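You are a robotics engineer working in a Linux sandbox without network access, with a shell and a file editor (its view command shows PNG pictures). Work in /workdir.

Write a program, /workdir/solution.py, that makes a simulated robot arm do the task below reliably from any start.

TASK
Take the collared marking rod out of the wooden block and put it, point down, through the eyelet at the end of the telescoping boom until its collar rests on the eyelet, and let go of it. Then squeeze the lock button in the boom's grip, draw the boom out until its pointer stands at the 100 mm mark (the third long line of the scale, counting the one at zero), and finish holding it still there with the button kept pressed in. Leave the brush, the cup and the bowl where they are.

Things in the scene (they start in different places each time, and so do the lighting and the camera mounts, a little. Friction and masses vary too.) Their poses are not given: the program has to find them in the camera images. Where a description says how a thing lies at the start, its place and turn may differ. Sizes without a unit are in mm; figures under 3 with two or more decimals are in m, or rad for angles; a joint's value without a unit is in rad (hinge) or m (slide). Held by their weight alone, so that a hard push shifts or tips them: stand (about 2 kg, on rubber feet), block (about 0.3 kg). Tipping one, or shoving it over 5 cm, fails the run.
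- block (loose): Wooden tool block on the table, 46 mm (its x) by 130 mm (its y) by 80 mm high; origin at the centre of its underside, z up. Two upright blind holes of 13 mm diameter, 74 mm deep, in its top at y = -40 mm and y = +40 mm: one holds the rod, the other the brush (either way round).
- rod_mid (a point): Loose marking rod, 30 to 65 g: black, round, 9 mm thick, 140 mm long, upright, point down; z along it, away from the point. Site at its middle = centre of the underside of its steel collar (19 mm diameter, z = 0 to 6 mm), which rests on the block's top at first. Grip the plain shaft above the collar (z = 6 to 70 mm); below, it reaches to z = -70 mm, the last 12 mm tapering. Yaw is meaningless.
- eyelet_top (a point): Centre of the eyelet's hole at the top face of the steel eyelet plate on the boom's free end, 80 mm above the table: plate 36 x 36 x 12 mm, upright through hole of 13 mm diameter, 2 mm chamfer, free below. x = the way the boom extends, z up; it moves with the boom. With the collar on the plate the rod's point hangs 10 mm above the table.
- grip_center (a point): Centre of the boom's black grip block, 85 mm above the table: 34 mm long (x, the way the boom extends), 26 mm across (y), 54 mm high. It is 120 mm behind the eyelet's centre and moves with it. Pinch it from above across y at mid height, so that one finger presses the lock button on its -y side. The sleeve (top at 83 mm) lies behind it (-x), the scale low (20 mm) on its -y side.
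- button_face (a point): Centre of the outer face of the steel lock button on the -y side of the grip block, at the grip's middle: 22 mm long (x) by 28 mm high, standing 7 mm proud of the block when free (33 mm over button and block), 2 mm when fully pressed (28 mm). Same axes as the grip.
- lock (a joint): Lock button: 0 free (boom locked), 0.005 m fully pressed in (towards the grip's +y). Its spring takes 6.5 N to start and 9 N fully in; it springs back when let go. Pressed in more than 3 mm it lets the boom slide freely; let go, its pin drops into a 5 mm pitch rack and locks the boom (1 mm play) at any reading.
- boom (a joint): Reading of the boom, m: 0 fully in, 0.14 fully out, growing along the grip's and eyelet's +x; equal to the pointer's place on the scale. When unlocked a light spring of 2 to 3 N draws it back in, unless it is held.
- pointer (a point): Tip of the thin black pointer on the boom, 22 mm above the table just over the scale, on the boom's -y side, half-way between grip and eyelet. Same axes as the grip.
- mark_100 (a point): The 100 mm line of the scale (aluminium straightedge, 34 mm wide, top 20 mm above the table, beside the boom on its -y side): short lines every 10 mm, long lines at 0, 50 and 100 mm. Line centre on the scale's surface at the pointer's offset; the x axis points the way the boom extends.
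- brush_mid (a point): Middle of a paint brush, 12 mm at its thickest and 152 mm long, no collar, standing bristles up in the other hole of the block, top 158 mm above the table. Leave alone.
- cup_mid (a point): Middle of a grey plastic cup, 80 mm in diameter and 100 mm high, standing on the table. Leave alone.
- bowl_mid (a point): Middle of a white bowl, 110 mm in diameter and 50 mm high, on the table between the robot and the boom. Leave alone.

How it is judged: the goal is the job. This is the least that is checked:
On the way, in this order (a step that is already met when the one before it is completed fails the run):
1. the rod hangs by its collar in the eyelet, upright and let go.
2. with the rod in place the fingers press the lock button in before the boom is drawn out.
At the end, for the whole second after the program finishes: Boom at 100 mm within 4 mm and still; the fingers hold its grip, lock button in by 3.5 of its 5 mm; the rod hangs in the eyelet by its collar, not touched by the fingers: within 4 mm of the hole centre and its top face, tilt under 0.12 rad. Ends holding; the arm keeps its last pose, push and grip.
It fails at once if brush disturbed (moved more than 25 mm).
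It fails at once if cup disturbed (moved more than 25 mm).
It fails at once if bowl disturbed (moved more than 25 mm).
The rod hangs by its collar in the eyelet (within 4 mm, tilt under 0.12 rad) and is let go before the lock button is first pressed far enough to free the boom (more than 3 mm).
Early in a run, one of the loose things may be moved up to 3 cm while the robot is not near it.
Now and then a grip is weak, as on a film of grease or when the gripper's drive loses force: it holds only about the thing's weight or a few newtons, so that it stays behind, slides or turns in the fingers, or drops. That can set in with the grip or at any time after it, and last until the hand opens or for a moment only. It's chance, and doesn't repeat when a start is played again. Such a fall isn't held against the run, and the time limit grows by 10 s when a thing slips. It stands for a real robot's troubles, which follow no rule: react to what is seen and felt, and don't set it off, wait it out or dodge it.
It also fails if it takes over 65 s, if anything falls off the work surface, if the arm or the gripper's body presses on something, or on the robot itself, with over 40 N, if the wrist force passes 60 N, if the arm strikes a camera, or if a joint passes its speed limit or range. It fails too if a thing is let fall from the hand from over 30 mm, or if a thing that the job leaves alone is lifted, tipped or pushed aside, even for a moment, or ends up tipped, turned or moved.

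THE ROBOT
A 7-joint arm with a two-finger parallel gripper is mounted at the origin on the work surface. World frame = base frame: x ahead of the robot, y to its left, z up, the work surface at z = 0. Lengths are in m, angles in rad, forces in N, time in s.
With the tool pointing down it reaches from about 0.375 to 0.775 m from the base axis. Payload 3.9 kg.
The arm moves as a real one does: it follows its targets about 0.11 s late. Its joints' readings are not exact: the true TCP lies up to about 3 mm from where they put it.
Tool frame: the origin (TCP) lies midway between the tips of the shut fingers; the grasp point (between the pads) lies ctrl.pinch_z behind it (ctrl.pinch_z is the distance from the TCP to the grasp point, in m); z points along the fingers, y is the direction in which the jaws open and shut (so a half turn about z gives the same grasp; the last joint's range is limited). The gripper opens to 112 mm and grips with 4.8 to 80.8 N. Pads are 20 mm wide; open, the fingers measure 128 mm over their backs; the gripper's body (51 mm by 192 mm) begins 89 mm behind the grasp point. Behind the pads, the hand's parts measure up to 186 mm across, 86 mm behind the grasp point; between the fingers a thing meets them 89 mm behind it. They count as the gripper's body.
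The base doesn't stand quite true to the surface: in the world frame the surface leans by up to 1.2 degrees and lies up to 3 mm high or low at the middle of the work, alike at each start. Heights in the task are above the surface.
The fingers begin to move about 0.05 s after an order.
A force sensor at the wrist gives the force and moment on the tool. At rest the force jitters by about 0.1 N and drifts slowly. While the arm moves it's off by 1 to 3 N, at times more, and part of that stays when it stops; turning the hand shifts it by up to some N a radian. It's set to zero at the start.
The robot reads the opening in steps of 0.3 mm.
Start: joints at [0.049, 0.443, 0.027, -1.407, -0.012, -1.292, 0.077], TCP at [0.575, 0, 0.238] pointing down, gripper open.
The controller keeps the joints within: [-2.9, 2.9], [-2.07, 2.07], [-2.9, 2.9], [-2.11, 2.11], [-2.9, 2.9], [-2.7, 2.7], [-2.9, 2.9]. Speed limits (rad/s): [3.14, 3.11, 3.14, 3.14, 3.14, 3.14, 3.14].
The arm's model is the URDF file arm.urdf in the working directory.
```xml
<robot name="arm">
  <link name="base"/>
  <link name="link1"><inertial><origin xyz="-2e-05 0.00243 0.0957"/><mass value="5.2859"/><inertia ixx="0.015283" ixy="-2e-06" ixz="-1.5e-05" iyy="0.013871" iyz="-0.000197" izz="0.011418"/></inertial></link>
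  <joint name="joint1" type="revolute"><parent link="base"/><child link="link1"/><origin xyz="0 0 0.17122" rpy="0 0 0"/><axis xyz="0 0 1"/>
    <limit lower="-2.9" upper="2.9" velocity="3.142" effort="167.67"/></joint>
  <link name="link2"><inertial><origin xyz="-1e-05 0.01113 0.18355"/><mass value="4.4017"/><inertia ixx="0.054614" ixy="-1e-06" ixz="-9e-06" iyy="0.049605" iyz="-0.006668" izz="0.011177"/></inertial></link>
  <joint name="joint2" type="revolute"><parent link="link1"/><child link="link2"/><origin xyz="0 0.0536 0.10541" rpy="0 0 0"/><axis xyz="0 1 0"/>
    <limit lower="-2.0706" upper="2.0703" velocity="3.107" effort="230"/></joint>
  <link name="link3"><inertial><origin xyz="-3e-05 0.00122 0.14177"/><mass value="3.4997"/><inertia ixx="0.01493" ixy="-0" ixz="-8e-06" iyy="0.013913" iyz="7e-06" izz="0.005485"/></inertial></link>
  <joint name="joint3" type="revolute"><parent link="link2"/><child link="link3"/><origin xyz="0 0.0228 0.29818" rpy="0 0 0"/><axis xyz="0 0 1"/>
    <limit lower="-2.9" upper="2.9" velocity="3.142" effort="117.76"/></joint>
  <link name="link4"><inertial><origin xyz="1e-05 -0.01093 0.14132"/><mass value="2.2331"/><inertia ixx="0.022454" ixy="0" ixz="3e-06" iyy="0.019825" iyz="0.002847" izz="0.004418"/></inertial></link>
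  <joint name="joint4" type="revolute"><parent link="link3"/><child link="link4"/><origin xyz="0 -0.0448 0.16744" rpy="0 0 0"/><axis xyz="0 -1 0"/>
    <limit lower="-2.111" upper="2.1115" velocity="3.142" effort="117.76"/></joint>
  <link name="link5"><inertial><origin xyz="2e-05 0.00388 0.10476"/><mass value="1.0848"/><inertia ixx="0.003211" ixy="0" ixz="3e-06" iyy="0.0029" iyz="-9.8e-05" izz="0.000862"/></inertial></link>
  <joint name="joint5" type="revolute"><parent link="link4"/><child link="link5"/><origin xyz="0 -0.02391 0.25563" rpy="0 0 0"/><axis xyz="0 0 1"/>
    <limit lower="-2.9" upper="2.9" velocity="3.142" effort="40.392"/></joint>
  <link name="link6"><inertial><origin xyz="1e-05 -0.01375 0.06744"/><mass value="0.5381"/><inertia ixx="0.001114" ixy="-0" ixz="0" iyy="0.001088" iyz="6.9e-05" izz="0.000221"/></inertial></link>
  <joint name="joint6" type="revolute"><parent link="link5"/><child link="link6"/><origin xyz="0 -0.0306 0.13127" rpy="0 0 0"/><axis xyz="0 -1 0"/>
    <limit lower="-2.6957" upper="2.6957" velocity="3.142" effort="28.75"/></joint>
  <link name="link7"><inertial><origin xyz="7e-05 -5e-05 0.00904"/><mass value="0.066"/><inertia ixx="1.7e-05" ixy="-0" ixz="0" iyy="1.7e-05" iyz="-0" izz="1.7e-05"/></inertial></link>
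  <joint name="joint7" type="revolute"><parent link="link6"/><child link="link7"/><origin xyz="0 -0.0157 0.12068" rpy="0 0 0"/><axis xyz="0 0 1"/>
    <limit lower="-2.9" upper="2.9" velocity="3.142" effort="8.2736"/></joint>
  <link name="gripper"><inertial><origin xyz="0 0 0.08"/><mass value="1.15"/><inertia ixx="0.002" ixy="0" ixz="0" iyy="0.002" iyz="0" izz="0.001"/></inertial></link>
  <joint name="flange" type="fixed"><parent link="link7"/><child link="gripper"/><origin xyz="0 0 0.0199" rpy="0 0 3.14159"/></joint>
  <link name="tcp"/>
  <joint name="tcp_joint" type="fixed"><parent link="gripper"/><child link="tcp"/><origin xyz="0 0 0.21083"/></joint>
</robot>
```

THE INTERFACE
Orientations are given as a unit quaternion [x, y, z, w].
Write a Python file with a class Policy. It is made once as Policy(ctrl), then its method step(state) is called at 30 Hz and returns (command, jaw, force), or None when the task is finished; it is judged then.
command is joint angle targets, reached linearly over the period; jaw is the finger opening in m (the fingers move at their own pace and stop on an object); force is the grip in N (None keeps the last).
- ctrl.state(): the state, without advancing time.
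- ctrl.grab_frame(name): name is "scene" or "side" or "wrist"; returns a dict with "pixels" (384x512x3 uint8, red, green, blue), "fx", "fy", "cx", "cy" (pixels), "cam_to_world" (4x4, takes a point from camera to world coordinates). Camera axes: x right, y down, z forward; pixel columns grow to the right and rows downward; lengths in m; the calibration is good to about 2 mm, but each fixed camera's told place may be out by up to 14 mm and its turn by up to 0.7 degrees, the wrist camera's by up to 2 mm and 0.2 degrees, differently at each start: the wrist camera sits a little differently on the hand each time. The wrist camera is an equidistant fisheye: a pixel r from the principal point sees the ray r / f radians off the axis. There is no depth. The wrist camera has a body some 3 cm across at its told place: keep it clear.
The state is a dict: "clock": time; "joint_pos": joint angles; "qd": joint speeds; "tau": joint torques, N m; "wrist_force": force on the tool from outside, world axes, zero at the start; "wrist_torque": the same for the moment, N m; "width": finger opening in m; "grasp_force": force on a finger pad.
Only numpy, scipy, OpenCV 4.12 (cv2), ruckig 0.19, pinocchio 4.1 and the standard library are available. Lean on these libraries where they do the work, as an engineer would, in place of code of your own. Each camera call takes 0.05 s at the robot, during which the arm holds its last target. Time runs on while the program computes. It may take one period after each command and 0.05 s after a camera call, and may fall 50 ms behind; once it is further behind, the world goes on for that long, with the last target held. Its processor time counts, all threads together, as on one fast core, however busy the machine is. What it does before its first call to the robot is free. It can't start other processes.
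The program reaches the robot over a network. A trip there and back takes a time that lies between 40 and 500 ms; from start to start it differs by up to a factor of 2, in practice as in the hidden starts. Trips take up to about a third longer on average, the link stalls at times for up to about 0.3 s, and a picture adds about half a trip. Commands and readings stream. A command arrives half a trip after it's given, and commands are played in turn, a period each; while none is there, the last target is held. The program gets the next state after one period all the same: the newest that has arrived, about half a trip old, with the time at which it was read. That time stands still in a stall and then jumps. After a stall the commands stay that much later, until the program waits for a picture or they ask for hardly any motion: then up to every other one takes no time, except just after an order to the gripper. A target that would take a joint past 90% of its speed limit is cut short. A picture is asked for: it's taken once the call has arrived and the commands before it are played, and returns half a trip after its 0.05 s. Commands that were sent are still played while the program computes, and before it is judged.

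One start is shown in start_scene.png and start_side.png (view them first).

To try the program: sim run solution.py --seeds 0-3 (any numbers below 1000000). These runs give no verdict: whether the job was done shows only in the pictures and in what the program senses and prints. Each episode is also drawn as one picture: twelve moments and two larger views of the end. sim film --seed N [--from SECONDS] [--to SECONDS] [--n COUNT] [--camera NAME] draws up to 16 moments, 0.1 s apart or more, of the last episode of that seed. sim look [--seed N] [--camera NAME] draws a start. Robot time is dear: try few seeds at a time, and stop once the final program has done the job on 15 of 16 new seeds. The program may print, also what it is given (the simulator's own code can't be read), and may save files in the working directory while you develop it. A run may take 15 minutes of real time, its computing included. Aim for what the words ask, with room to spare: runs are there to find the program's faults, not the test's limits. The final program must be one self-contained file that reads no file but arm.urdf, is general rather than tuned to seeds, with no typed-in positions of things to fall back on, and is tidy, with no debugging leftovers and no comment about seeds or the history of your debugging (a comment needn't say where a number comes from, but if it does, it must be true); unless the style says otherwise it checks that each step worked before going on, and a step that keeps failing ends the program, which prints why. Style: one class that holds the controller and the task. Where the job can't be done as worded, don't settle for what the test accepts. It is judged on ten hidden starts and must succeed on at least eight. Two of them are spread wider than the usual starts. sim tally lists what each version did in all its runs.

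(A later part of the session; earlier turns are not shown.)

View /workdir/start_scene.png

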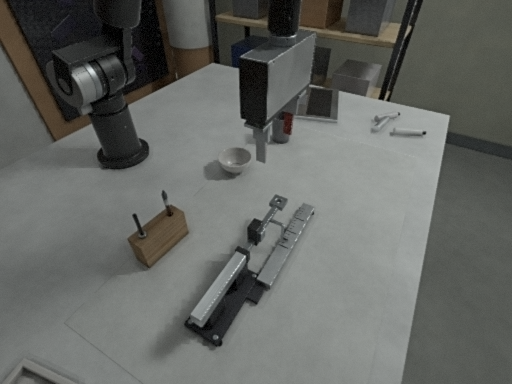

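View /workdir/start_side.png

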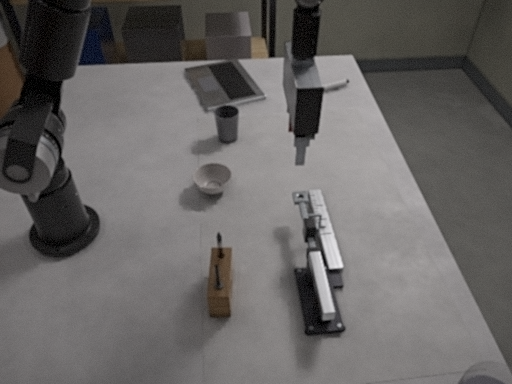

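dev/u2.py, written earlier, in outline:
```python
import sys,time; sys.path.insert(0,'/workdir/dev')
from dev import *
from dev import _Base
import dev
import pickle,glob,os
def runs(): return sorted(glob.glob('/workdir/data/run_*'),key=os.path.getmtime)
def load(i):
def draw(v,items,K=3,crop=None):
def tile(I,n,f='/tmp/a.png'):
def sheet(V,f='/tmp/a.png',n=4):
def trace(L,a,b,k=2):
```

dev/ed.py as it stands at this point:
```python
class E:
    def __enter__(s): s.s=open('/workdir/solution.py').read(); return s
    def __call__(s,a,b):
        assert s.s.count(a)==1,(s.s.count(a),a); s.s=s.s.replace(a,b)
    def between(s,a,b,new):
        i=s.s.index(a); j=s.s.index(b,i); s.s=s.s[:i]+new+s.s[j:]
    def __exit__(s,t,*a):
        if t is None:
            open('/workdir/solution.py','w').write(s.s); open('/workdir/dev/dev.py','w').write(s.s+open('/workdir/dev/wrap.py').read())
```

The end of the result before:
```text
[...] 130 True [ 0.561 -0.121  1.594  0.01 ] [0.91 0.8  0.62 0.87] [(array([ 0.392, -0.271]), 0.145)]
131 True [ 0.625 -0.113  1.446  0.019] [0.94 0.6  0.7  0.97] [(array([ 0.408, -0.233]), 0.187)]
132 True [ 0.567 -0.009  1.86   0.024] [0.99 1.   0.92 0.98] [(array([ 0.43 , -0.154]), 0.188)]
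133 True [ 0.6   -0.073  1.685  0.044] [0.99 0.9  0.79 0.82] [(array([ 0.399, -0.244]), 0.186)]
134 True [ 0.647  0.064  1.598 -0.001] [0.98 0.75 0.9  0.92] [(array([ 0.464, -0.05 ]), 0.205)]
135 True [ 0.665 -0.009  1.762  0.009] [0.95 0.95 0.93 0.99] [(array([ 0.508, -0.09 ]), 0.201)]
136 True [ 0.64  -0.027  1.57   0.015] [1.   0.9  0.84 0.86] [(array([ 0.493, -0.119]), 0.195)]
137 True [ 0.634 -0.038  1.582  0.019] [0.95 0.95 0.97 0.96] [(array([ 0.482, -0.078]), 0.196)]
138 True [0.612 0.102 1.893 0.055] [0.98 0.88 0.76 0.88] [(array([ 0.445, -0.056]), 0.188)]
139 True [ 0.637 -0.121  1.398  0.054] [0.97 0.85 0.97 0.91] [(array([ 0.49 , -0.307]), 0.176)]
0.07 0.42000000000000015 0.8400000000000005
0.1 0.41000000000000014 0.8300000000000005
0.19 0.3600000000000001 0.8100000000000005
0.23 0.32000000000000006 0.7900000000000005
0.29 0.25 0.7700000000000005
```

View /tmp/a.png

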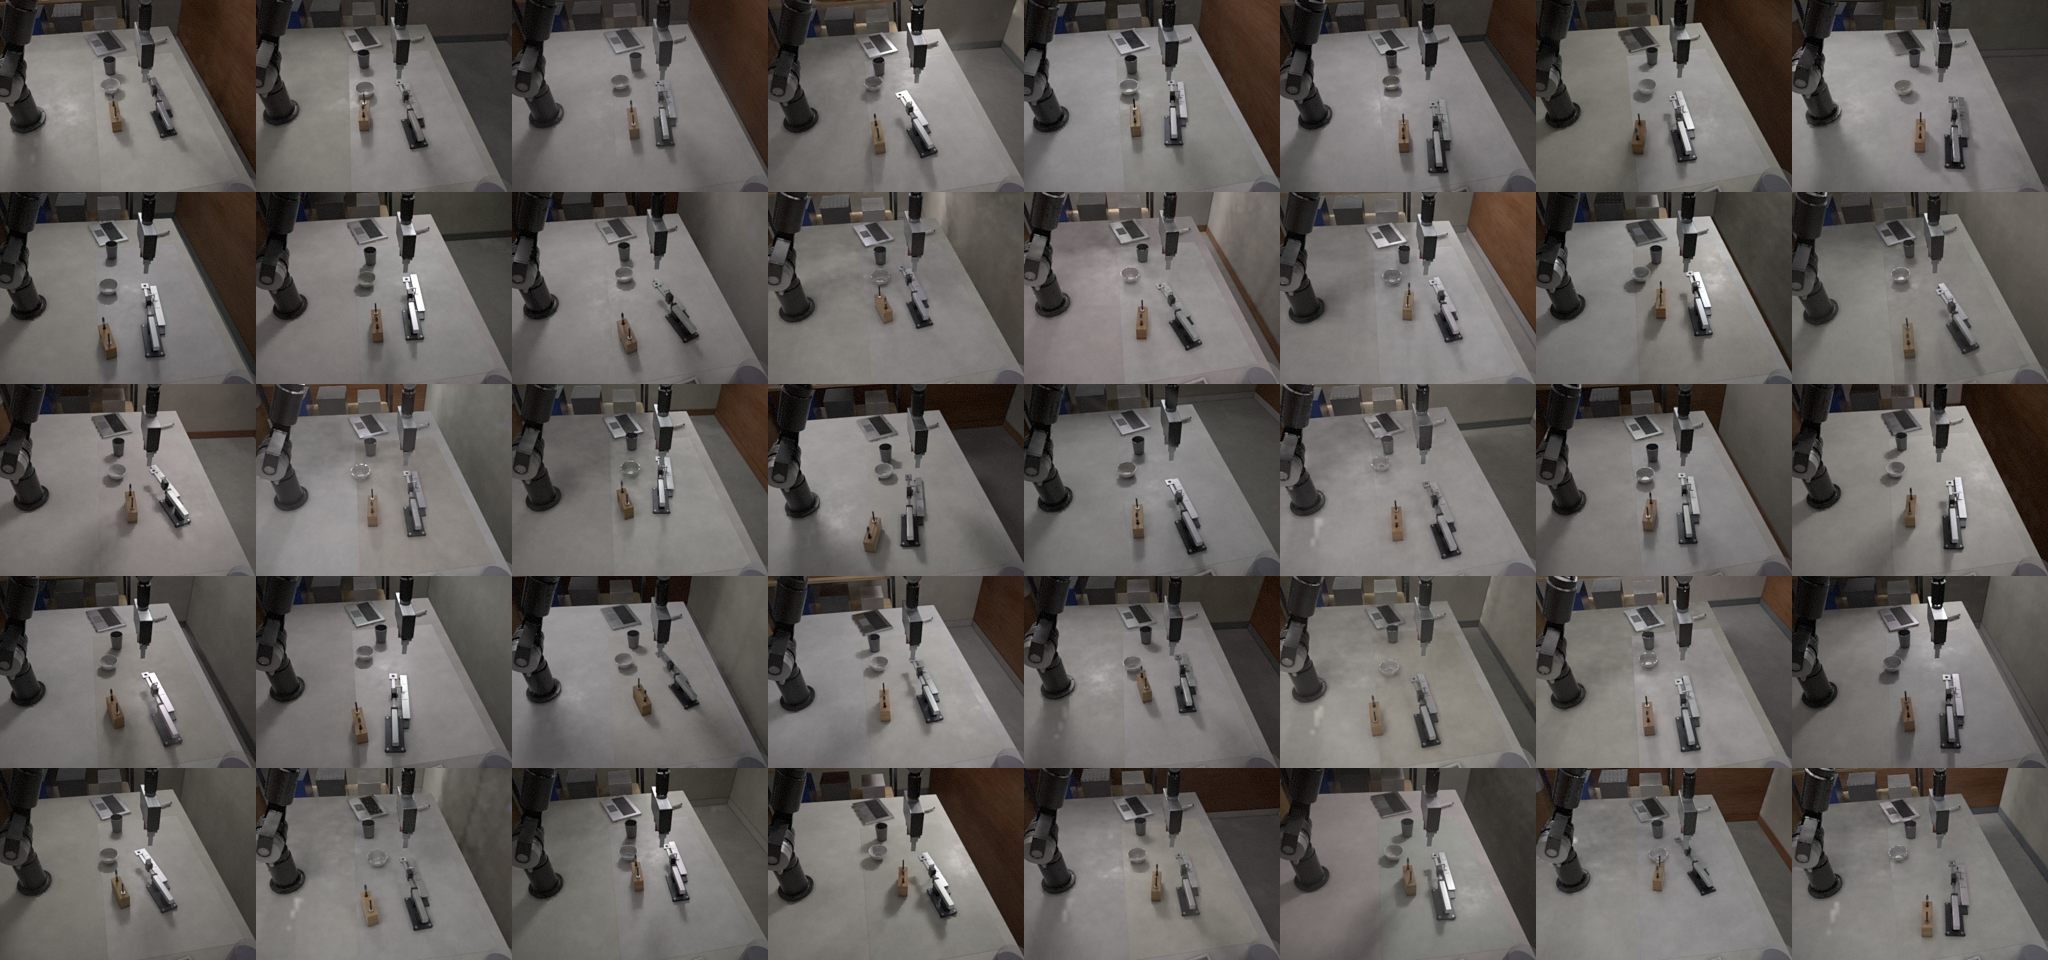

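```bash
cd /workdir; python - <<'EOF'
import sys; sys.path.insert(0,'dev')
from u2 import *
from scipy.optimize import minimize
p=dev._Base(None); home=np.array([0.049, 0.443, 0.027, -1.407, -0.012, -1.292, 0.077])
for q3 in (-1.5,-1,-.6,-.3,0,.3,.6,1,1.5):
    def con(q):
        T=p.forward(q); return np.r_[T.translation[2]-.1,T.translation[1],pin.log3(T.rotation@turn(1.57).T),q[2]-q3]
    r=minimize(lambda q:p.forward(q).translation[0],home,method='SLSQP',constraints=dict(type='eq',fun=con),bounds=[(-2.9,2.9),(-2,2),(-2.9,2.9),(-2.095,2.095),(-2.9,2.9),(-2.6,2.6),(-2.9,2.9)])
    print(q3,r.success,round(r.fun,3),r.x.round(2))
for f in runs():
    V,L=load(f); b=[v['block'] for v in V if v['block'] is not None]
    if b: print(np.linalg.norm(place(b[-1],HOLES)[:,:2],axis=1).round(3),end=' ')
EOF
```

```text
-1.5 True 0.297 [ 0.96  1.05 -1.5  -2.09  1.14 -1.26 -2.62]
-1 True 0.32 [ 0.91  0.52 -1.   -2.1   0.6  -0.84 -2.02]
-0.6 True 0.349 [ 0.62  0.35 -0.6  -2.09  0.28 -0.78 -1.72]
-0.3 True 0.372 [ 0.36  0.29 -0.3  -2.09  0.12 -0.77 -1.58]
0 True 0.396 [ 0.1   0.26  0.   -2.1  -0.   -0.78 -1.47]
0.3 True 0.421 [-0.16  0.26  0.3  -2.09 -0.11 -0.8  -1.36]
0.6 True 0.444 [-0.4   0.28  0.6  -2.09 -0.21 -0.83 -1.25]
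1 True 0.472 [-0.7   0.35  1.   -2.1  -0.38 -0.89 -1.06]
1.5 True 0.499 [-0.99  0.59  1.5  -2.1  -0.67 -1.1  -0.73]
[0.442 0.453] [0.434 0.42 ] [0.47  0.493] [0.493 0.506] [0.487 0.472] [0.493 0.506] [0.421 0.434] [0.487 0.472] [0.47  0.493] [0.434 0.455] [0.441 0.459] [0.455 0.422] [0.446 0.419] [0.455 0.422] [0.446 0.419] [0.434 0.452] [0.441 0.459]
```

```bash
cd /workdir/dev; python - <<'EOF'
from ed import E
with E() as e:
    e('''    def move(self, position''','''    def make_room(self, position):
        """Turn the elbow aside, with the hand staying put, until a position near the base is in easy reach."""
        joints, goal = self.joints, pin.SE3(self.target.rotation, position)
        for _ in range(12):
            there = self.joints_for(goal, joints)
            if there is not None and there[3] > self.model.lowerPositionLimit[3] + 0.06:
                if joints is not self.joints:
                    yield from self.swing(joints)
                return
            joints = self.solve(self.target, joints - 0.1 * np.eye(7)[2])
            if joints is None:
                return

    def move(self, position''')
    e('''            yield from self.travel(np.r_[hole[:2], self.table() + BRUSH_TOP''','''            yield from self.make_room(hole + (ROD_HOLD - 5 * MM) * Z)
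            yield from self.travel(np.r_[hole[:2], self.table() + BRUSH_TOP''')
EOF
cd ..; python - <<'EOF'
import sys; sys.path.insert(0,'dev')
from u2 import *
home=np.array([0.049, 0.443, 0.027, -1.407, -0.012, -1.292, 0.077])
for r in (.43,.41,.39,.37,.35):
  for a in (-.7,0):
    p=dev._Base(None); p.target=pin.SE3(turn(1.8),turn(a)@np.array([max(r,.38),0,.19])); p.joints=p.joints_for(p.target,home); t0=p.target.translation.copy(); d=[0]
    for _ in p.make_room(turn(a)@np.array([r,0,.096])): d.append(np.abs(p.target.translation-t0).max())
    j=p.joints_for(pin.SE3(turn(1.8),turn(a)@np.array([r,0,.096])),p.joints); k=p.joints_for(pin.SE3(turn(1.8),np.array([.7,.2,.23])),p.joints)
    print(r,len(d),round(max(d),4),j.round(2),k.round(2))
EOF
for s in 101 129 115 116; do sim run dev/dev.py --seeds $s-$s > /tmp/o$s.txt; cat /tmp/o$s.txt | grep -v 'slide 0'| cut -c1-150; done
```

```text
0.43 1 0 [-0.63  0.32  0.03 -2.02 -0.01 -0.8  -2.4 ] [ 0.31  0.81  0.06 -0.8  -0.04 -1.53 -1.45]
0.43 1 0 [ 0.05  0.32  0.04 -2.02 -0.02 -0.8  -1.69] [ 0.31  0.81  0.06 -0.8  -0.04 -1.53 -1.45]
0.41 17 0.0001 [-0.55  0.31 -0.07 -2.05  0.03 -0.78 -2.44] [ 0.35  0.83 -0.04 -0.78  0.03 -1.54 -1.48]
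0.41 22 0.0004 [ 0.22  0.33 -0.15 -2.03  0.07 -0.79 -1.77] [ 0.38  0.85 -0.13 -0.75  0.1  -1.55 -1.51]
0.39 28 0.0019 [-0.3   0.35 -0.36 -2.04  0.17 -0.78 -2.57] [ 0.44  0.9  -0.33 -0.71  0.26 -1.56 -1.57]
0.39 28 0.0018 [ 0.38  0.34 -0.34 -2.04  0.16 -0.78 -1.86] [ 0.44  0.9  -0.32 -0.71  0.25 -1.56 -1.57]
0.37 35 0.0075 [-0.07  0.42 -0.64 -2.03  0.35 -0.79 -2.73] [ 0.5   0.98 -0.62 -0.65  0.5  -1.6  -1.66]
0.37 35 0.0072 [ 0.61  0.41 -0.63 -2.04  0.34 -0.79 -2.01] [ 0.5   0.98 -0.61 -0.65  0.49 -1.6  -1.66]
0.35 38 0.0149 [ 0.07  0.48 -0.83 -2.05  0.49 -0.81 -2.85] [ 0.52  1.04 -0.81 -0.62  0.68 -1.64 -1.71]
0.35 40 0.0194 [ 0.81  0.53 -0.9  -2.04  0.56 -0.84 -2.22] [ 0.53  1.06 -0.88 -0.61  0.74 -1.65 -1.73]
seed 101: ran (27.29 s, 0.66 s of it while the program computed)
  peaks (forces smoothed over 0.04 s; joint_speed as a share of its limit): {'wrist_N': 19.01, 'joint_speed': 0.56}
  printed:
    data/run_218749987.pkl
           0.0 stand True [ 0.6182 -0.0166  0.0034  0.0009  0.008   1.6953  0.0502]
           collar_model [ 0.4187 -0.0551  0.0834  0.      0.      0.      0.    ] [0.9 0.  0.  0. ]
           7.5 slide -3 [-0.0003  0.     -0.018   0.      0.0002  0.      0.    ]
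           9.9 stand True [ 0.598  -0.0165  0.0032 -0.0035  0.0015  1.6994  0.0503]
           9.9 slide 6 [-0.0003  0.     -0.024   0.      0.0002  0.      0.    ]
      9.9 s  the rod has slid in the fingers
           swing [-0.0003  0.     -0.024   0.      0.0002  0.      0.    ]
           12.4 slide 2 [-0.0003  0.     -0.026   0.      0.0002  0.      0.    ]
           17.2 stand True [ 0.5968 -0.0159  0.0039 -0.003   0.0024  1.6962  0.0499]
           seated_rod_model [ 0.5837  0.095   0.0836  0.0061 -0.0223  0.      0.    ] [0.   0.7  0.59 0.65]
     17.2 s  the rod hangs in the eyelet
           21.5 stand True [ 0.598  -0.0155  0.0027 -0.007  -0.0057  1.6971  0.0484]
           24.1 stand True [ 0.5983 -0.0162  0.0036 -0.0108 -0.0063  1.6957  0.0976]
           25.1 stand True [ 0.5976 -0.0158  0.0046 -0.0036 -0.0031  1.6948  0.099 ]
           25.7 stand True [ 0.5983 -0.0161  0.0038 -0.012  -0.0081  1.6955  0.0998]
     25.9 s  holding the boom at 99.8 mm, 27.8 mm open
seed 101 drawn, picture: /workdir/pics/film_19_101.png
1 run
seed 129: ran (28.02 s, 0.64 s of it while the program computed)
  peaks (forces smoothed over 0.04 s; joint_speed as a share of its limit): {'wrist_N': 26.75, 'joint_speed': 0.61}
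  printed:
    data/run_218843852.pkl
           0.0 stand True [ 0.5437 -0.1321 -0.0001 -0.0049  0.0062  1.6723  0.0147]
           collar_model [ 0.3421 -0.2861  0.0799  0.      0.      0.      0.    ] [0.9 0.  0.  0. ]
           5.4 slide 4 [-0.0002  0.     -0.025   0.     -0.0001  0.      0.    ]
           8.8 stand True [ 0.5251 -0.1218 -0.0003  0.0004  0.0095  1.6716  0.0145]
           16.5 stand True [ 0.5247 -0.1213  0.0008 -0.0043  0.004   1.6681  0.0143]
           seated_rod_model [ 0.5178 -0.0459  0.0805  0.018  -0.0147  0.      0.    ] [0.   0.75 0.36 0.85]
     16.5 s  the rod hangs in the eyelet
           20.8 stand True [ 0.5255 -0.1208  0.0008 -0.001   0.0047  1.6675  0.0137]
           23.4 stand True [ 0.5251 -0.1212  0.0017 -0.0102  0.0015  1.6632  0.0621]
           25.7 stand True [ 0.5254 -0.1216  0.0013 -0.0112 -0.0004  1.6644  0.1001]
           26.4 stand True [ 0.5257 -0.1217  0.0009 -0.0104 -0.0009  1.6655  0.1002]
     26.7 s  holding the boom at 100.2 mm, 27.8 mm open
seed 129 drawn, picture: /workdir/pics/film_20_129.png
1 run
seed 115: ran (32.45 s, 0.97 s of it while the program computed)
  peaks (forces smoothed over 0.04 s; joint_speed as a share of its limit): {'wrist_N': 7.24, 'joint_speed': 0.6}
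  printed:
    data/run_218925375.pkl
           0.0 stand True [ 0.6262 -0.0914  0.0002 -0.0007  0.0038  1.8254 -0.0016]
           collar_model [ 0.4278 -0.2277  0.0802  0.      0.      0.      0.    ] [0.9 0.  0.  0. ]
           5.7 slide 3 [-0.0001  0.     -0.023   0.      0.0007  0.      0.    ]
           8.9 stand True [ 0.6086 -0.1079  0.0002 -0.0013  0.0074  1.8222 -0.0006]
           8.9 slide -8 [-0.0001  0.     -0.015   0.      0.0007  0.      0.    ]
      8.9 s  the rod has slid in the fingers
           swing [-0.0049  0.     -0.0225  0.      0.2107  0.      0.    ]
     13.1 s  the rod stopped short of its seat
           15.2 stand True [ 0.6089 -0.1067  0.0017  0.0004  0.0072  1.8283 -0.0004]
           swing [-0.0024  0.     -0.0189  0.      0.1207  0.      0.    ]
           22.1 stand True [ 0.6085 -0.1077  0.0015 -0.0009  0.0056  1.8236 -0.0005]
           seated_rod_model [ 0.5942 -0.048   0.0815  0.0711  0.007   0.      0.    ] [0.   0.8  0.32 0.25]
           rod_model [ 0.5787  0.0007  0.011  -1.5162 -0.38    0.      0.    ] [0.3  0.9  0.83 0.  ]
           rod_model [ 0.5799 -0.0079  0.011   1.5499  0.3653  0.      0.    ] [0.74 0.4  0.5  0.75]
           rod_model [ 0.9564 -0.0437  0.011  -1.5761 -0.      0.      0.    ] [0.48 0.15 0.5  0.  ]
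           rod_model [ 0.9564 -0.0377  0.011   1.5655  0.0059  0.      0.    ] [0.42 0.15 0.55 1.  ]
           rod_model [ 0.6129 -0.2972  0.011  -1.5156 -0.4036  0.      0.    ] [0.6  0.15 0.64 0.75]
           rod_model [ 0.6127 -0.2969  0.011   1.5244  0.4027  0.      0.    ] [0.62 0.15 0.5  0.5 ]
           rod_model [ 0.1347 -0.1919  0.011  -1.5611 -0.165   0.      0.    ] [0.   0.   0.05 0.  ]
           rod_model [ 0.1345 -0.1881  0.011   1.5627  0.1649  0.      0.    ] [0.02 0.   0.   0.  ]
     30.9 s  giving up: the rod is neither in the block nor in the eyelet, nor in sight on the table
seed 115 drawn, picture: /workdir/pics/film_21_115.png
1 run
seed 116: ran (30.42 s, 0.67 s of it while the program computed)
  peaks (forces smoothed over 0.04 s; joint_speed as a share of its limit): {'wrist_N': 20.64, 'joint_speed': 0.52}
  printed:
    data/run_219027468.pkl
           0.0 stand True [ 0.6488  0.0224  0.0029 -0.0026  0.0046  1.8938 -0.0001]
           collar_model [ 0.4973 -0.1683  0.0829  0.      0.      0.      0.    ] [0.95 0.   0.   0.  ]
           5.9 slide 6 [-0.0002  0.     -0.026   0.      0.0005  0.      0.    ]
           9.7 stand True [ 0.6595  0.0397  0.0035 -0.003   0.0001  1.8975  0.0002]
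           17.6 stand True [ 0.6588  0.0399  0.0036 -0.0003  0.0068  1.8929 -0.    ]
           seated_rod_model [ 0.6407  0.0973  0.0837 -0.0094 -0.0209  0.      0.    ] [0.   0.85 0.36 0.8 ]
     17.6 s  the rod hangs in the eyelet
           21.9 stand True [ 0.6594  0.0403  0.0035 -0.0015  0.0052  1.8893 -0.0006]
           24.5 stand True [ 0.6595  0.0396  0.004  -0.0073  0.0012  1.8893  0.0461]
           27.2 stand True [ 0.6596  0.0391  0.0043 -0.0104 -0.0029  1.89    0.0958]
           28.2 stand True [ 0.6597  0.0391  0.0044 -0.0105 -0.0037  1.891   0.0996]
           28.9 stand True [ 0.6597  0.0391  0.0046 -0.0111 -0.0038  1.8908  0.0995]
     29.1 s  holding the boom at 99.5 mm, 27.8 mm open
seed 116 drawn, picture: /workdir/pics/film_22_116.png
1 run
```

```bash
cd /workdir; wc -l solution.py; sed -n 1,620p solution.py
```

```bash
cd /workdir; sed -n 620,1300p solution.py
```

```bash
cd /workdir; cat dev/u2.py dev/wrap.py dev/ed.py dev/drop.py; ls -la data/*.pkl; sim tally
```

```text
1217 solution.py
"""Hang the marking rod in the boom's eyelet, then draw the boom out to the 100 mm mark.

Things are found coarsely by colour or pattern and then located by fitting the edges of a
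model to a wrist picture. The task is a generator that yields once per control period.

A pose is the vector (x, y, z, lean about x, lean about y, yaw, boom reading).
The stand's frame has its origin on the table, under the boom's axis and level with the
scale's zero line; its x is the way the boom extends.
The hand's frame is the tool frame turned over about x: z runs from the fingertips to the
wrist, and the camera is on the +x side.
"""
import itertools

import cv2
import numpy as np
import pinocchio as pin
from ruckig import InputParameter, Ruckig, Trajectory
from scipy.ndimage import maximum_filter1d, uniform_filter1d
from scipy.optimize import least_squares

MM = 1e-3
DT = 1 / 30
X, Y, Z = np.eye(3)
TOOL_TO_HAND = pin.SE3(np.diag([1.0, -1.0, -1.0]), np.zeros(3))
SEARCH_RANGE = (0.25, 0.85)     # things are looked for this far from the base axis
REACH = (0.38, 0.76)            # the upright hand is kept this far from it while looking

# Boxes, as (lower corner, upper corner). The boom's parts are given at reading zero.
BLOCK = MM * np.array([[-23, -65, 0], [23, 65, 80]])
SCALE = MM * np.array([[-107, -75.2, 0], [162.6, -41.2, 20]])
BASE = MM * np.array([[-260, -66, 0], [-88, 42, 16]])
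SLEEVE = MM * np.array([[-280, -18, 0], [-88, 18, 83]])
GRIP = MM * np.array([[-77, -13, 58], [-43, 13, 112]])
BUTTON = MM * np.array([[-71, -20, 71], [-49, -13, 99]])
BAR = MM * np.array([[-90, -7, 63], [42, 7, 77]])
PLATE = MM * np.array([[42, -18, 68], [78, 18, 80]])
BRACKET = MM * np.array([[-3, -42, 24], [3, -7, 73]])          # carries the pointer
PALM = MM * np.array([[-26, -97, 110], [26, 97, 200]])

# The hand's outline for keeping clear of things, less the fingers' lower halves and the camera.
HAND_BULK = MM * np.array([[[-12, -42, 55], [12, 42, 97]], [[-27, -97, 97], [27, 97, 200]],
                           [[-50, -50, 200], [50, 50, 380]]])
VESSELS = MM * np.array([[55, 50], [40, 100]])                 # radius and height of the bowl and the cup

HOLES = MM * np.array([[0, -40, 80], [0, 40, 80]])
EYELET, CHAMFER_RADIUS = MM * np.array([60, 0, 80]), 8.5 * MM
GRIP_CENTRE = GRIP.mean(0)
LINE_START, SHORT_END, LONG_END = MM * np.array([-43.5, -54.5, -69.5])
SCALE_LINES = [(10 * MM * i, SHORT_END if i % 5 else LONG_END) for i in range(15)]
ROD_HALF, ROD_RADIUS, ROD_TAPER = 70 * MM, 4.5 * MM, 12 * MM
COLLAR_HEIGHT, COLLAR_RADIUS = 6 * MM, 9.5 * MM
BRUSH_TOP = 158 * MM
PAD_HALF = 9.7 * MM

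GOAL, GOAL_TOLERANCE = 100 * MM, 1.0 * MM
OPEN, OPEN_FOR_GRIP, OPEN_FOR_ROD, OPEN_ON_TABLE = MM * np.array([112, 56, 40, 26])
FREE_WIDTH, PRESSED_WIDTH = 33 * MM, 28 * MM                   # over the grip and its button
ROD_FORCE, GRIP_FORCE = 25.0, 30.0
CLEAR = 190 * MM                # fingertips at this height pass over everything
HIGH = 290 * MM                 # and at this one the hand can be swung round with the rod in it
CARRY = 130 * MM                # height of the rod's point on its way to the eyelet
ROD_HOLD = 21 * MM              # height of the fingertips over the collar's underside
BRUSH_CLEARANCE = 45 * MM
BACK_OFF = 70 * MM              # the fingers leave the rod by this much along their length
GIVE, FORCE_NOISE = 0.2 * MM, 4.0                              # m/s per N above the noise, N
HARD_PUSH = 35.0                # any move stops at this force
STEADYING = (8.0, 18.0)         # downward push, in N, that keeps the stand on its feet during the draw
DRAW_SPEED, DRAW_STAGE = 30 * MM, 50 * MM                      # m/s, and m between looks
ATTEMPTS = 4

# How an edge looks, going from the inside of an outline to the outside.
EITHER, RISING, FALLING, DARK_LINE = range(4)
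# The parts of the stand's and the rod's models.
LINES, GRIP_TOP, PLATE_EDGES, BRACKET_EDGES = range(4)
POINT, COLLAR, SHAFT, CAP = range(4)


class Failure(Exception):
    """A step of the task cannot be done."""


# ---------------------------------------------------------------------- geometry

def unit(v):
    return v / np.linalg.norm(v, axis=-1, keepdims=True)


def turn(yaw):
    return pin.exp3(yaw * Z)


def lean_to(axis):
    """The shortest rotation that takes z to the axis, as a rotation vector."""
    return pin.log3(pin.Quaternion.FromTwoVectors(Z, axis).matrix())


def rotation(pose):
    return pin.exp3(np.array([pose[3], pose[4], 0.0])) @ turn(pose[5])


def rod_pose(position, axis):
    return np.r_[position, lean_to(axis)[:2], 0, 0]


def carried(frame, rod):
    """A rod's pose, given in a frame, as seen from outside that frame."""
    return rod_pose(frame.act(rod[:3]), frame.rotation @ rotation(rod)[:, 2])


def place(pose, points, sliding=False):
    """Where points of a thing are; sliding ones move with the boom."""
    return (points + np.multiply.outer(sliding * pose[6], X)) @ rotation(pose).T + pose[:3]


def local(pose, points, sliding=False):
    return (points - pose[:3]) @ rotation(pose) - sliding * pose[6] * X


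def behind(box, eye, points):
    """Which points the box hides from the eye."""
    ray = points - eye + 1e-12
    low, high = (box[0] - eye) / ray, (box[1] - eye) / ray
    enter, leave = np.minimum(low, high).max(-1), np.maximum(low, high).min(-1)
    return (enter < leave) & (enter < 0.99) & (leave > 0)


def hand_boxes(width):
    finger = np.array([[-10 * MM, width / 2 + MM, 0], [10 * MM, width / 2 + 10 * MM, PALM[0, 2]]])
    return [PALM, finger, np.sort(finger * [1, -1, 1], axis=0)]


def box_points(box, step=12 * MM):
    ticks = [np.linspace(low, high, int((high - low) / step) + 2) for low, high in box.T]
    return np.stack(np.meshgrid(*ticks), -1).reshape(-1, 3)


def inside(box, points, margin):
    return np.all((points > box[0] - margin) & (points < box[1] + margin), -1)


# ---------------------------------------------------------------------- pictures

def project(view, points):
    camera = view["camera"]
    ray = (points - camera.translation) @ camera.rotation
    if view["fisheye"]:
        radius = np.hypot(ray[..., 0], ray[..., 1]) + 1e-12
        gain = np.arctan2(radius, ray[..., 2]) / radius
    else:
        gain = 1 / np.maximum(ray[..., 2], 1e-3)
    return ray[..., :2] * gain[..., None] * view["focal"] + view["centre"]


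def eye_of(view):
    return view["camera"].translation


def from_hand(view):
    """The same wrist picture, with the hand's frame in place of the world's."""
    return {**view, "camera": view["hand"].actInv(view["camera"]), "hand": pin.SE3.Identity()}


def hidden_by_hand(view, points):
    hand = view["hand"]
    eye, points = hand.actInv(eye_of(view)), (points - hand.translation) @ hand.rotation
    return np.any([behind(box, eye, points) for box in hand_boxes(view["width"])], 0)


def sample(image, pixels, outside=np.nan):
    return cv2.remap(image, pixels.astype(np.float32), None, cv2.INTER_LINEAR,
                     borderMode=cv2.BORDER_CONSTANT, borderValue=outside)


def brightness(view):
    """Grey level as a share of the table's, which fills most of the picture's upper half."""
    grey = view["rgb"].mean(2)
    return grey / np.median(grey[:len(grey) // 2:4, ::4])


def warmth(view):
    """About 0 on grey things and about 0.5 on wood, whatever the light."""
    ratio = (view["rgb"][..., 0] + 12) / (view["rgb"][..., 2] + 12)
    return 1.3 * (1 - np.median(ratio[::4, ::4]) / ratio)


def redness(view):
    """About 0 on grey things and on wood, and well above that on the pads."""
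    rgb = view["rgb"] + 12
    return np.log(rgb[..., 0] * rgb[..., 2] / rgb[..., 1] ** 2)


def plane_grid(centre, half, step):
    """Points of a level square; rows run along y and columns along x."""
    ticks = np.arange(-half, half + step / 2, step)
    xs, ys = np.meshgrid(ticks, ticks)
    return np.dstack([xs, ys, np.zeros_like(xs)]) + centre


# ---------------------------------------------------------------------- edge models
# A model gives, for a pose and a camera place, a table with one row per edge sample:
# position (3), direction along the edge (3), outward direction (3), look, sliding, part.

def edge(start, end, outward, look, step=3 * MM):
    start, end = np.asarray(start, float), np.asarray(end, float)
    count = max(int(np.linalg.norm(end - start) / step), 1)
    points = start + np.outer((np.arange(count) + 0.5) / count, end - start)
    return np.c_[points, np.tile(np.r_[unit(end - start), outward, look, 0, 0], (count, 1))]


def circle(centre, radius, look, count=24):
    angle = np.linspace(0, 2 * np.pi, count, endpoint=False)
    out = np.c_[np.cos(angle), np.sin(angle), np.zeros(count)]
    return np.c_[centre + radius * out, np.cross(Z, out), out, np.tile([look, 0, 0], (count, 1))]


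def top_face(box, look, step=3 * MM, margin=2 * MM):
    (x0, y0, _), (x1, y1, z) = box
    corners = np.array([[x0, y0, z], [x1, y0, z], [x1, y1, z], [x0, y1, z]])
    return np.vstack([edge(corner + margin * way, following - margin * way, np.cross(way, Z), look, step)
                      for corner, following, way in zip(corners, np.roll(corners, -1, 0), (X, Y, -X, -Y))])


def silhouette(box, eye, look, step):
    """The edges of a box between a face that is seen and one that is not."""
    rows = []
    for (a, b), (i, j) in itertools.product(((0, 1), (1, 2), (2, 0)), np.ndindex(2, 2)):
        if ((eye[a] > box[i, a]) == i) != ((eye[b] > box[j, b]) == j):
            ends, outward = box + 2 * MM * np.array([[1], [-1]]), np.zeros(3)
            ends[:, [a, b]], outward[[a, b]] = (box[i, a], box[j, b]), (2 * i - 1, 2 * j - 1)
            upright = (a, b) == (0, 1)
            rows.append(edge(*ends, outward, look, 4 * step if upright else step))
    return np.vstack(rows)


def part(number, rows, sliding=False):
    rows = np.vstack(rows)
    rows[:, 10:] = sliding, number
    return rows


def scale_model(pose, eye):
    top = SCALE[1, 2]
    lines = [edge([x, LINE_START - MM, top], [x, end + MM, top], X, DARK_LINE) for x, end in SCALE_LINES]
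    ends = [edge([x - MM / 2, y, top], [x + MM / 2, y, top], out, RISING)
            for x, end in SCALE_LINES for y, out in ((LINE_START, Y), (end, -Y))]
    rows, eye = part(LINES, lines + ends + [top_face(SCALE, EITHER, 10 * MM)]), local(pose, eye, True)
    hidden = [behind(box, eye, rows[:, :3] - pose[6] * X) for box in (GRIP, BUTTON, BAR, PLATE, BRACKET)]
    return rows[~np.any(hidden, 0)]


def boom_model(pose, eye):
    eye = local(pose, eye, True)
    grip = top_face(GRIP - 0.4 * MM * np.array([[-1], [1]]), RISING, 2 * MM, 4 * MM)      # its edges are rounded
    plate = np.vstack([silhouette(PLATE, eye, EITHER, 2 * MM), circle(EYELET, CHAMFER_RADIUS, EITHER, 12)])
    # The bracket is used only as far out as the scale's lines are not behind it.
    height = BRACKET[1, 2]
    end = LINE_START + 2 * MM + (eye[1] - LINE_START) * (height - SCALE[1, 2]) / (eye[2] - SCALE[1, 2])
    end = np.clip(end, BRACKET[0, 1], BAR[0, 1] - 6 * MM)
    bracket = [edge([x, BAR[0, 1] - 2 * MM, height], [x, end, height], np.sign(x) * X, EITHER, 0.7 * MM)
               for x in BRACKET[:, 0]]
    rows = np.vstack([part(GRIP_TOP, [grip], True), part(BRACKET_EDGES, bracket, True),
                      part(PLATE_EDGES, [plate[~behind(BAR, eye, plate[:, :3])]], True)])
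    return rows[~behind(GRIP, eye, rows[:, :3])]


def stand_model(pose, eye):
    return np.vstack([scale_model(pose, eye), boom_model(pose, eye)])


def block_model(pose, eye):
    return silhouette(BLOCK, local(pose, eye), FALLING, 4 * MM)


def collar_model(pose, eye, look=RISING):
    """The collar's silhouette, less the part behind the shaft."""
    eye = local(pose, eye)
    rows = circle(0, COLLAR_RADIUS, look, 30)
    facing = rows[:, 6:8] @ unit(eye[:2])
    rows[:, 2] = np.where((facing > 0) == (eye[2] > 0), 0, COLLAR_HEIGHT)
    return rows[facing > -0.5]


def rod_model(pose, eye, lower_half=True):
    collar = collar_model(pose, eye, EITHER)
    eye = local(pose, eye)
    towards = unit(eye * [1, 1, 0])
    sides = [np.cross(Z, towards), np.cross(towards, Z)]
    shoulder = (ROD_TAPER - ROD_HALF) * Z
    cap = circle(ROD_HALF * Z, ROD_RADIUS, RISING, 20)
    if np.hypot(*eye[:2]) > 0.9 * (eye[2] - ROD_HALF):          # seen end on, all its rim shows against the shaft
        cap = cap[cap[:, 6:9] @ towards * np.copysign(1, eye[2] - ROD_HALF) < -0.3]
        cap[:, 6:9] = Z
    rows = [part(COLLAR, [collar]), part(CAP, [cap]),
            part(SHAFT, [edge(ROD_RADIUS * side + 2 * COLLAR_HEIGHT * Z, ROD_RADIUS * side + ROD_HALF * Z,
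                              side, RISING, 5 * MM) for side in sides])]
    if lower_half:
        point = [edge(ROD_RADIUS * side, ROD_RADIUS * side + shoulder, side, RISING, 4 * MM) for side in sides]
        if np.hypot(*eye[:2]) < 0.45 * (eye[2] + ROD_HALF):     # the shoulder hides the taper
            rim = circle(shoulder, ROD_RADIUS, RISING, 16)
            point.append(rim[rim[:, 6:9] @ towards > 0.1])
        else:
            point += [edge(ROD_RADIUS * side + shoulder, MM * side - ROD_HALF * Z, side, RISING, 2 * MM)
                      for side in sides]
        point = part(POINT, point)
        collar_box = np.array([[-COLLAR_RADIUS, -COLLAR_RADIUS, 0], [COLLAR_RADIUS, COLLAR_RADIUS, COLLAR_HEIGHT]])
        rows.append(point[~behind(collar_box * [0.9, 0.9, 1], eye, point[:, :3])])
    return np.vstack(rows)


def seated_rod_model(pose, eye):
    return rod_model(pose, eye, lower_half=False)


def pad_model(width):
    """The edges of the open pads that the wrist camera sees against the background."""
    return np.vstack([rows for y in (-width / 2, width / 2) for rows in (
        edge([-0.8 * PAD_HALF, y, 0], [0.8 * PAD_HALF, y, 0], -Z, RISING, MM),
        edge([-PAD_HALF, y, 3 * MM], [-PAD_HALF, y, 30 * MM], -X, RISING, 2 * MM))])


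# ---------------------------------------------------------------------- fitting

def in_picture(view, rows, pose):
    """The samples' pixels, and the directions along and outward across their edges."""
    rot, points = rotation(pose), place(pose, rows[:, :3], rows[:, 10])
    pixels, along, outward = project(view, points + 1e-4 * np.array([0 * points, rows[:, 3:6] @ rot.T,
                                                                     rows[:, 6:9] @ rot.T]))
    along = unit(along - pixels)
    normal = along[:, ::-1] * [1, -1]
    return pixels, along, normal * np.where(np.sum(normal * (outward - pixels), 1) < 0, -1, 1)[:, None]


def match_edges(view, image, rows, pose, reach):
    """Look across each sample for its edge, up to reach pixels away. Returns the pixels
    found, their normals, and which samples showed an edge."""
    pixels, along, normal = in_picture(view, rows, pose)
    steps = np.arange(-reach - 2, reach + 2.1, 0.5)
    across = pixels[:, None] + steps[:, None] * normal[:, None]
    profile = np.mean([sample(image, across + k * along[:, None]) for k in (-1, 0, 1)], 0)
< truncated lines 341-350 >
...und)[:, None], normal, found


def fit(view, image, model, prior, spread, reaches=(5, 3, 2, 2), past_hand=True):
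    """Refine a pose, known to within the spread, until the model's edges lie on the picture's.
    Returns it and, for each part of the model, the share of its samples in view that do."""
    pose, spread = prior, np.array(spread, float)
    for reach in reaches:
        rows = model(pose, eye_of(view))
        points = place(pose, rows[:, :3], rows[:, 10])
        shown = np.isfinite(sample(image, project(view, points)[None])[0])
        rows = rows[shown & ~hidden_by_hand(view, points) if past_hand else shown]
        if len(rows) < 8:
            return pose, np.zeros(4)
        pixels, normal, found = match_edges(view, image, rows, pose, reach)

        def miss(pose):
            return np.sum((project(view, place(pose, rows[:, :3], rows[:, 10])) - pixels) * normal, 1)

        def residual(change):
            error = miss(prior + change * spread)[found] / (0.15 * reach)
            return np.r_[np.sign(error) * np.sqrt(np.log1p(error ** 2)), change]

        start = (pose - prior) / np.maximum(spread, 1e-9)
        pose = prior + spread * least_squares(residual, start, method="lm", ftol=1e-3, x_scale=1.0).x
    parts, good = rows[:, 11].astype(int), found & (np.abs(miss(pose)) < reach / 2)
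    return pose, np.bincount(parts, good, 4) / np.maximum(np.bincount(parts, minlength=4), 4)


def contrasts(view, rows, poses):
    """For each of many poses and each part of a model, how much contrast of their kind its
    samples meet in the picture: 1 at most."""
    image = cv2.GaussianBlur(brightness(view), (0, 0), 0.7)
    pixels, _, normal = map(np.array, zip(*(in_picture(view, rows, pose) for pose in poses)))
    within, without = (sample(image, pixels + side * normal) for side in (-1.5, 1.5))
    points = np.array([place(pose, rows[:, :3], rows[:, 10]) for pose in poses])
    shown = np.isfinite(within + without) & ~hidden_by_hand(view, points)
    contrast = np.where(shown, np.tanh(np.log((without + 0.1) / (within + 0.1)) / 0.25), 0)
    contrast = np.where(rows[:, 9] == EITHER, np.abs(uniform_filter1d(contrast, 5, axis=1)), contrast)
    parts = (rows[:, 11:] == np.arange(4)).astype(float)
    return contrast @ parts / np.maximum(shown @ parts, np.maximum(0.6 * parts.sum(0), 1))


# ---------------------------------------------------------------------- coarse searches

def search_scale(view, centre, half, yaws):
    """The stand's pose, less the boom's reading, from the pattern of the scale's lines."""
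    step, radius = 1.5 * MM, 56
    middle = np.array([70 * MM, SCALE[:, 1].mean(), SCALE[1, 2]])
    grid = plane_grid(centre + middle[2] * Z, half, step)
    lines = cv2.morphologyEx(brightness(view), cv2.MORPH_BLACKHAT, np.ones((5, 5), np.uint8))
    lines = cv2.GaussianBlur(np.minimum(lines, 0.5), (0, 0), 0.6)
    flat = cv2.GaussianBlur(sample(lines, project(view, grid), 0), (0, 0), 0.7)
    matches = []
    for yaw in yaws:
        pattern = np.zeros((2 * radius + 1,) * 2, np.uint8)
        for x, end in SCALE_LINES:
            ends = (np.array([[x, LINE_START, 0], [x, end, 0]]) - middle) @ turn(yaw).T
            a, b = np.round(16 * (ends[:, :2] / step + radius)).astype(int)
            cv2.line(pattern, a, b, 255 if end == LONG_END else 170, 1, cv2.LINE_AA, 4)
        pattern = pattern.astype(np.float32)
        pattern = cv2.GaussianBlur(pattern, (0, 0), 0.7) - cv2.GaussianBlur(pattern, (0, 0), 3)
        _, score, _, (col, row) = cv2.minMaxLoc(cv2.matchTemplate(flat, pattern, cv2.TM_CCORR))
        origin = grid[row + radius, col + radius] - turn(yaw) @ middle
        matches.append((score / np.linalg.norm(pattern), np.r_[origin, 0, 0, yaw, 0]))
    return max(matches, key=lambda match: match[0])[1]


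def reading_scores(view, poses):
    """How well each pose's boom suits the picture, by the edges that lie across the boom."""
    rows = boom_model(poses[len(poses) // 2], eye_of(view))
    return contrasts(view, rows[np.abs(rows[:, 3]) < 0.9], poses).sum(1)


def search_readings(view, pose):
    """The boom's three likeliest readings."""
    readings = np.arange(-3, 144, 0.75) * MM
    scores = reading_scores(view, [np.r_[pose[:6], reading] for reading in readings])
    return readings[np.argsort(-scores * (scores == maximum_filter1d(scores, 7)))[:3]]


def search_held_rod(view, rod, slides, swings=(0.0,)):
    """The rod's pose in the hand, tried slid down along itself and swung about the jaws' axis.
    Without swings its point is not looked at. The pose stays as it is unless another is clearly better."""
    view, axis = from_hand(view), rotation(rod)[:, 2]
    rows = rod_model(rod, eye_of(view))
    rows = rows[np.abs(rows[:, 5]) < 0.99]                      # edges along the rod say nothing of a slide
    pinch = rod[:3] - (rod[:3] @ axis) * axis
    poses = [rod]
    for slide, swing in itertools.product(slides, swings):
        rot = pin.exp3(swing * Y)
        poses.append(rod_pose(pinch + rot @ (rod[:3] - slide * axis - pinch), rot @ axis))
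    scores = contrasts(view, rows, poses) @ [2 * (len(swings) > 1), 1, 0, 2]
    scores[0] += 0.5 if len(swings) > 1 else 0.15
    return poses[np.argmax(scores)]


def search_lying_rod(view, table, blocked):
    """The pose of the best dark bar of the rod's size on the table, or None if that is not the rod.
    blocked(eye, points) tells which points lie behind other things."""
    step, image = 2 * MM, brightness(view)
    grid = plane_grid(np.r_[eye_of(view)[:2], table + COLLAR_RADIUS], 0.3, step)
    flat = sample(image, project(view, grid))
    unseen = np.isnan(flat) | hidden_by_hand(view, grid) | blocked(eye_of(view), grid)
    flat, size = np.where(unseen, 0.75, np.minimum(flat, 1)).astype(np.float32), len(flat)
    bars = []
    for degrees in range(0, 180, 3):
        warp = cv2.getRotationMatrix2D(((size - 1) / 2,) * 2, degrees, 1)
        strips = cv2.blur(cv2.warpAffine(flat, warp, (size, size), borderValue=0.75), (1, 3))
        darker = np.minimum(np.roll(strips, 5, 0), np.roll(strips, -5, 0)) - strips
        _, score, _, at = cv2.minMaxLoc(cv2.blur(darker, (round(2 * ROD_HALF / step), 1)))
        middle = grid[0, 0] + step * np.r_[cv2.invertAffineTransform(warp) @ [*at, 1], 0]
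        bars.append((score, middle, turn(np.radians(degrees)) @ X))
    _, middle, axis = max(bars, key=lambda bar: bar[0])
    fits = []
    for way in (axis, -axis):
        poses = [rod_pose(middle + shift * way, way) for shift in np.arange(-15, 16) * MM]
        rows = rod_model(poses[15], eye_of(view))
        guess = poses[np.argmax(contrasts(view, rows[np.abs(rows[:, 5]) < 0.99], poses).sum(1))]
        rod, quality = fit(view, image, rod_model, guess, [3 * MM, 3 * MM, 0, 0.02, 0.02, 0, 0], (3, 2))
        rows = rod_model(rod, eye_of(view))
        ends = contrasts(view, rows[np.abs(rows[:, 5]) < 0.99], [rod])[0, [POINT, CAP]]
        if quality[POINT] > 0.6 and quality[SHAFT] > 0.6 and ends.min() > 0.3:
            fits.append((ends.sum(), rod_pose(rod[:3], unit(rotation(rod)[:, 2] * [1, 1, 0]))))
    return max(fits, key=lambda found: found[0])[1] if fits else None


def search_vessels(view, table):
    """(centre, radius, height) of every round rim that could be the light bowl's or the dark cup's."""
    step, vessels = 2 * MM, []
    for (radius, height), dark in zip(VESSELS, (False, True)):
        grid = plane_grid(np.r_[eye_of(view)[:2], table + height], 0.3, step)
        flat = np.clip(150 * sample(brightness(view), project(view, grid), 1), 0, 255).astype(np.uint8)
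        rims = cv2.HoughCircles(flat, cv2.HOUGH_GRADIENT, 1, radius / step, param1=50, param2=18,
                                minRadius=round(radius / step) - 2, maxRadius=round(radius / step) + 2)
        for col, row, _ in [] if rims is None else rims[0]:
            if (np.median(cv2.getRectSubPix(flat, (21, 21), (col, row))) < 150 * 0.6) == dark:
                vessels.append((grid[0, 0, :2] + step * np.array([col, row]), radius, height))
    return vessels


def wood_patches(view, height):
    """Wood-coloured patches as they appear on a level plane: (centre, length, yaw of a block)."""
    step = 2.5 * MM
    grid = plane_grid(height * Z, SEARCH_RANGE[1], step)
    grid = grid[:, grid[0, :, 0] > 0]
    pixels, distance = project(view, grid), np.hypot(grid[..., 0], grid[..., 1])
    warm, red = (sample(cv2.GaussianBlur(image, (0, 0), 1), pixels, 0) for image in (warmth(view), redness(view)))
    wood = (warm > 0.25) & (red < 0.25) & (distance > SEARCH_RANGE[0]) & (distance < SEARCH_RANGE[1])
    wood = cv2.morphologyEx(wood.astype(np.uint8), cv2.MORPH_OPEN, np.ones((3, 3), np.uint8))
    wood = cv2.morphologyEx(wood, cv2.MORPH_CLOSE, np.ones((7, 7), np.uint8))
    patches = []
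    for contour in cv2.findContours(wood, cv2.RETR_EXTERNAL, cv2.CHAIN_APPROX_SIMPLE)[0]:
        if cv2.contourArea(contour) * step ** 2 > 0.5 * np.prod(np.ptp(BLOCK, axis=0)[:2]):
            (col, row), sides, angle = cv2.minAreaRect(contour)
            patches.append((grid[0, 0] + step * np.array([col, row, 0]), step * max(sides),
                            np.radians(angle + 90 * (sides[0] > sides[1]))))
    return patches


def collar_share(view, block, hole):
    """How much of the place that a collar would cover, on the camera's side of a hole, is not wood."""
    ring = circle(hole + COLLAR_HEIGHT / 2 * Z, COLLAR_RADIUS - 2 * MM, EITHER, 36)
    ring = ring[ring[:, 6:8] @ unit((local(block, eye_of(view)) - hole)[:2]) > -0.2]
    inner, outer = (sample(warmth(view), project(view, place(block, rows[:, :3]))[None])
                    for rows in (ring, circle(hole, 15 * MM, EITHER)))
    return 1 - np.mean(inner) / np.median(outer)


# ---------------------------------------------------------------------- the controller and the task

class Policy:
    def __init__(self, ctrl):
        self.ctrl = ctrl
        self.model = pin.buildModelFromUrdf("arm.urdf")
        self.data = self.model.createData()
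        self.tcp = self.model.getFrameId("tcp")
        self.state = None
        self.forces = []                    # the last few wrist force readings
        self.joints = self.target = None    # commanded joint angles, and the hand frame they give
        self.jaw, self.force = OPEN, ROD_FORCE
        self.mount = None                   # the wrist camera's told pose in the hand's frame
        self.mount_error = np.zeros(3)
        self.stand = self.block = None      # poses in the world
        self.held = None                    # the rod's pose in the hand's frame
        self.home = None                    # the joint angles at the start
        self.script = self.run()

    def step(self, state):
        self.state = state
        self.forces = self.forces[-2:] + [np.array(state["wrist_force"])]
        try:
            next(self.script)
        except StopIteration:
            return None
        except Failure as failure:
            self.say(f"giving up: {failure}")
            return None
        return self.joints, self.jaw, self.force

    def say(self, text):
        print(f"{self.state['clock']:5.1f} s  {text}")

    # ------------------------------------------------------------------ arm and fingers

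    def forward(self, joints):
        pin.framesForwardKinematics(self.model, self.data, np.asarray(joints, float))
        return self.data.oMf[self.tcp] * TOOL_TO_HAND

    def solve(self, goal, joints):
        """Joint angles near the given ones that put the hand at the goal, or None."""
        low, high = self.model.lowerPositionLimit + 0.03, self.model.upperPositionLimit - 0.03
        use = np.array([1, 1, 0.2, 1, 1, 1, 1])     # sparing the third joint keeps the elbow up
        for _ in range(6):
            now = self.forward(joints)
            error = np.r_[goal.translation - now.translation, pin.log3(goal.rotation @ now.rotation.T)]
            if np.abs(error).max() < 1e-5:
                break
            jacobian = use * pin.computeFrameJacobian(self.model, self.data, joints, self.tcp,
                                                      pin.LOCAL_WORLD_ALIGNED)
            change = use * (jacobian.T @ np.linalg.solve(jacobian @ jacobian.T + 1e-5 * np.eye(6), error))
            joints = np.clip(joints + change, low, high)
        return joints if np.abs(error).max() < 2 * MM else None

    def command(self, goal):
        """Send the hand towards a nearby goal, over several periods if a joint has far to go."""
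        joints = self.solve(goal, self.joints)
        if joints is None:
            raise Failure("a pose that the task needs is out of reach")
        periods = int(np.max(np.abs(joints - self.joints) / (0.7 * DT * self.model.velocityLimit))) + 1
        self.target = goal
        for self.joints in np.linspace(self.joints, joints, periods + 1)[1:]:
            yield

    def hand(self):
        return self.forward(self.state["joint_pos"])

    def felt(self):
        return np.mean(self.forces, 0)

    def give_way(self, zero, axes):
        """One period's step, along the given axes, away from a push on the hand."""
        push = np.reshape(axes, (-1, 3)) @ (self.felt() - zero)
        push -= np.clip(push, -FORCE_NOISE, FORCE_NOISE)
        return GIVE * DT * push @ np.reshape(axes, (-1, 3))

    @staticmethod
    def progress(speed, acceleration):
        """Share of a move that is done after each period, for limits given in shares."""
        request, profile = InputParameter(1), Trajectory(1)
        request.current_position, request.target_position = [0.0], [1.0]
        request.max_velocity, request.max_acceleration = [speed], [acceleration]
        request.max_jerk = [7 * acceleration]
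        Ruckig(1).calculate(request, profile)
        return [profile.at_time(min(time, profile.duration))[0][0]
                for time in np.arange(DT, profile.duration + DT, DT)]

    def path(self, start, position, rot, speed, acceleration):
        """Hand frames, one per period, on a straight line."""
        shift = position - start.translation
        spin = np.zeros(3) if rot is None else pin.log3(rot @ start.rotation.T)
        length, angle = np.linalg.norm(shift) + 1e-4, np.linalg.norm(spin) + 1e-4
        for share in self.progress(min(speed / length, 1.4 / angle), min(acceleration / length, 4.0 / angle)):
            yield pin.SE3(pin.exp3(share * spin) @ start.rotation, start.translation + share * shift)

    def joints_for(self, goal, joints):
        """The joint angles that a straight move from the given ones to the goal ends with, or None."""
        start = self.forward(joints)
        shift, spin = goal.translation - start.translation, pin.log3(goal.rotation @ start.rotation.T)
        count = int(max(np.linalg.norm(shift) / 0.04, np.linalg.norm(spin) / 0.2)) + 1
        for share in np.arange(1, count + 1) / count:
            before, joints = joints, self.solve(pin.SE3(pin.exp3(share * spin) @ start.rotation,
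```

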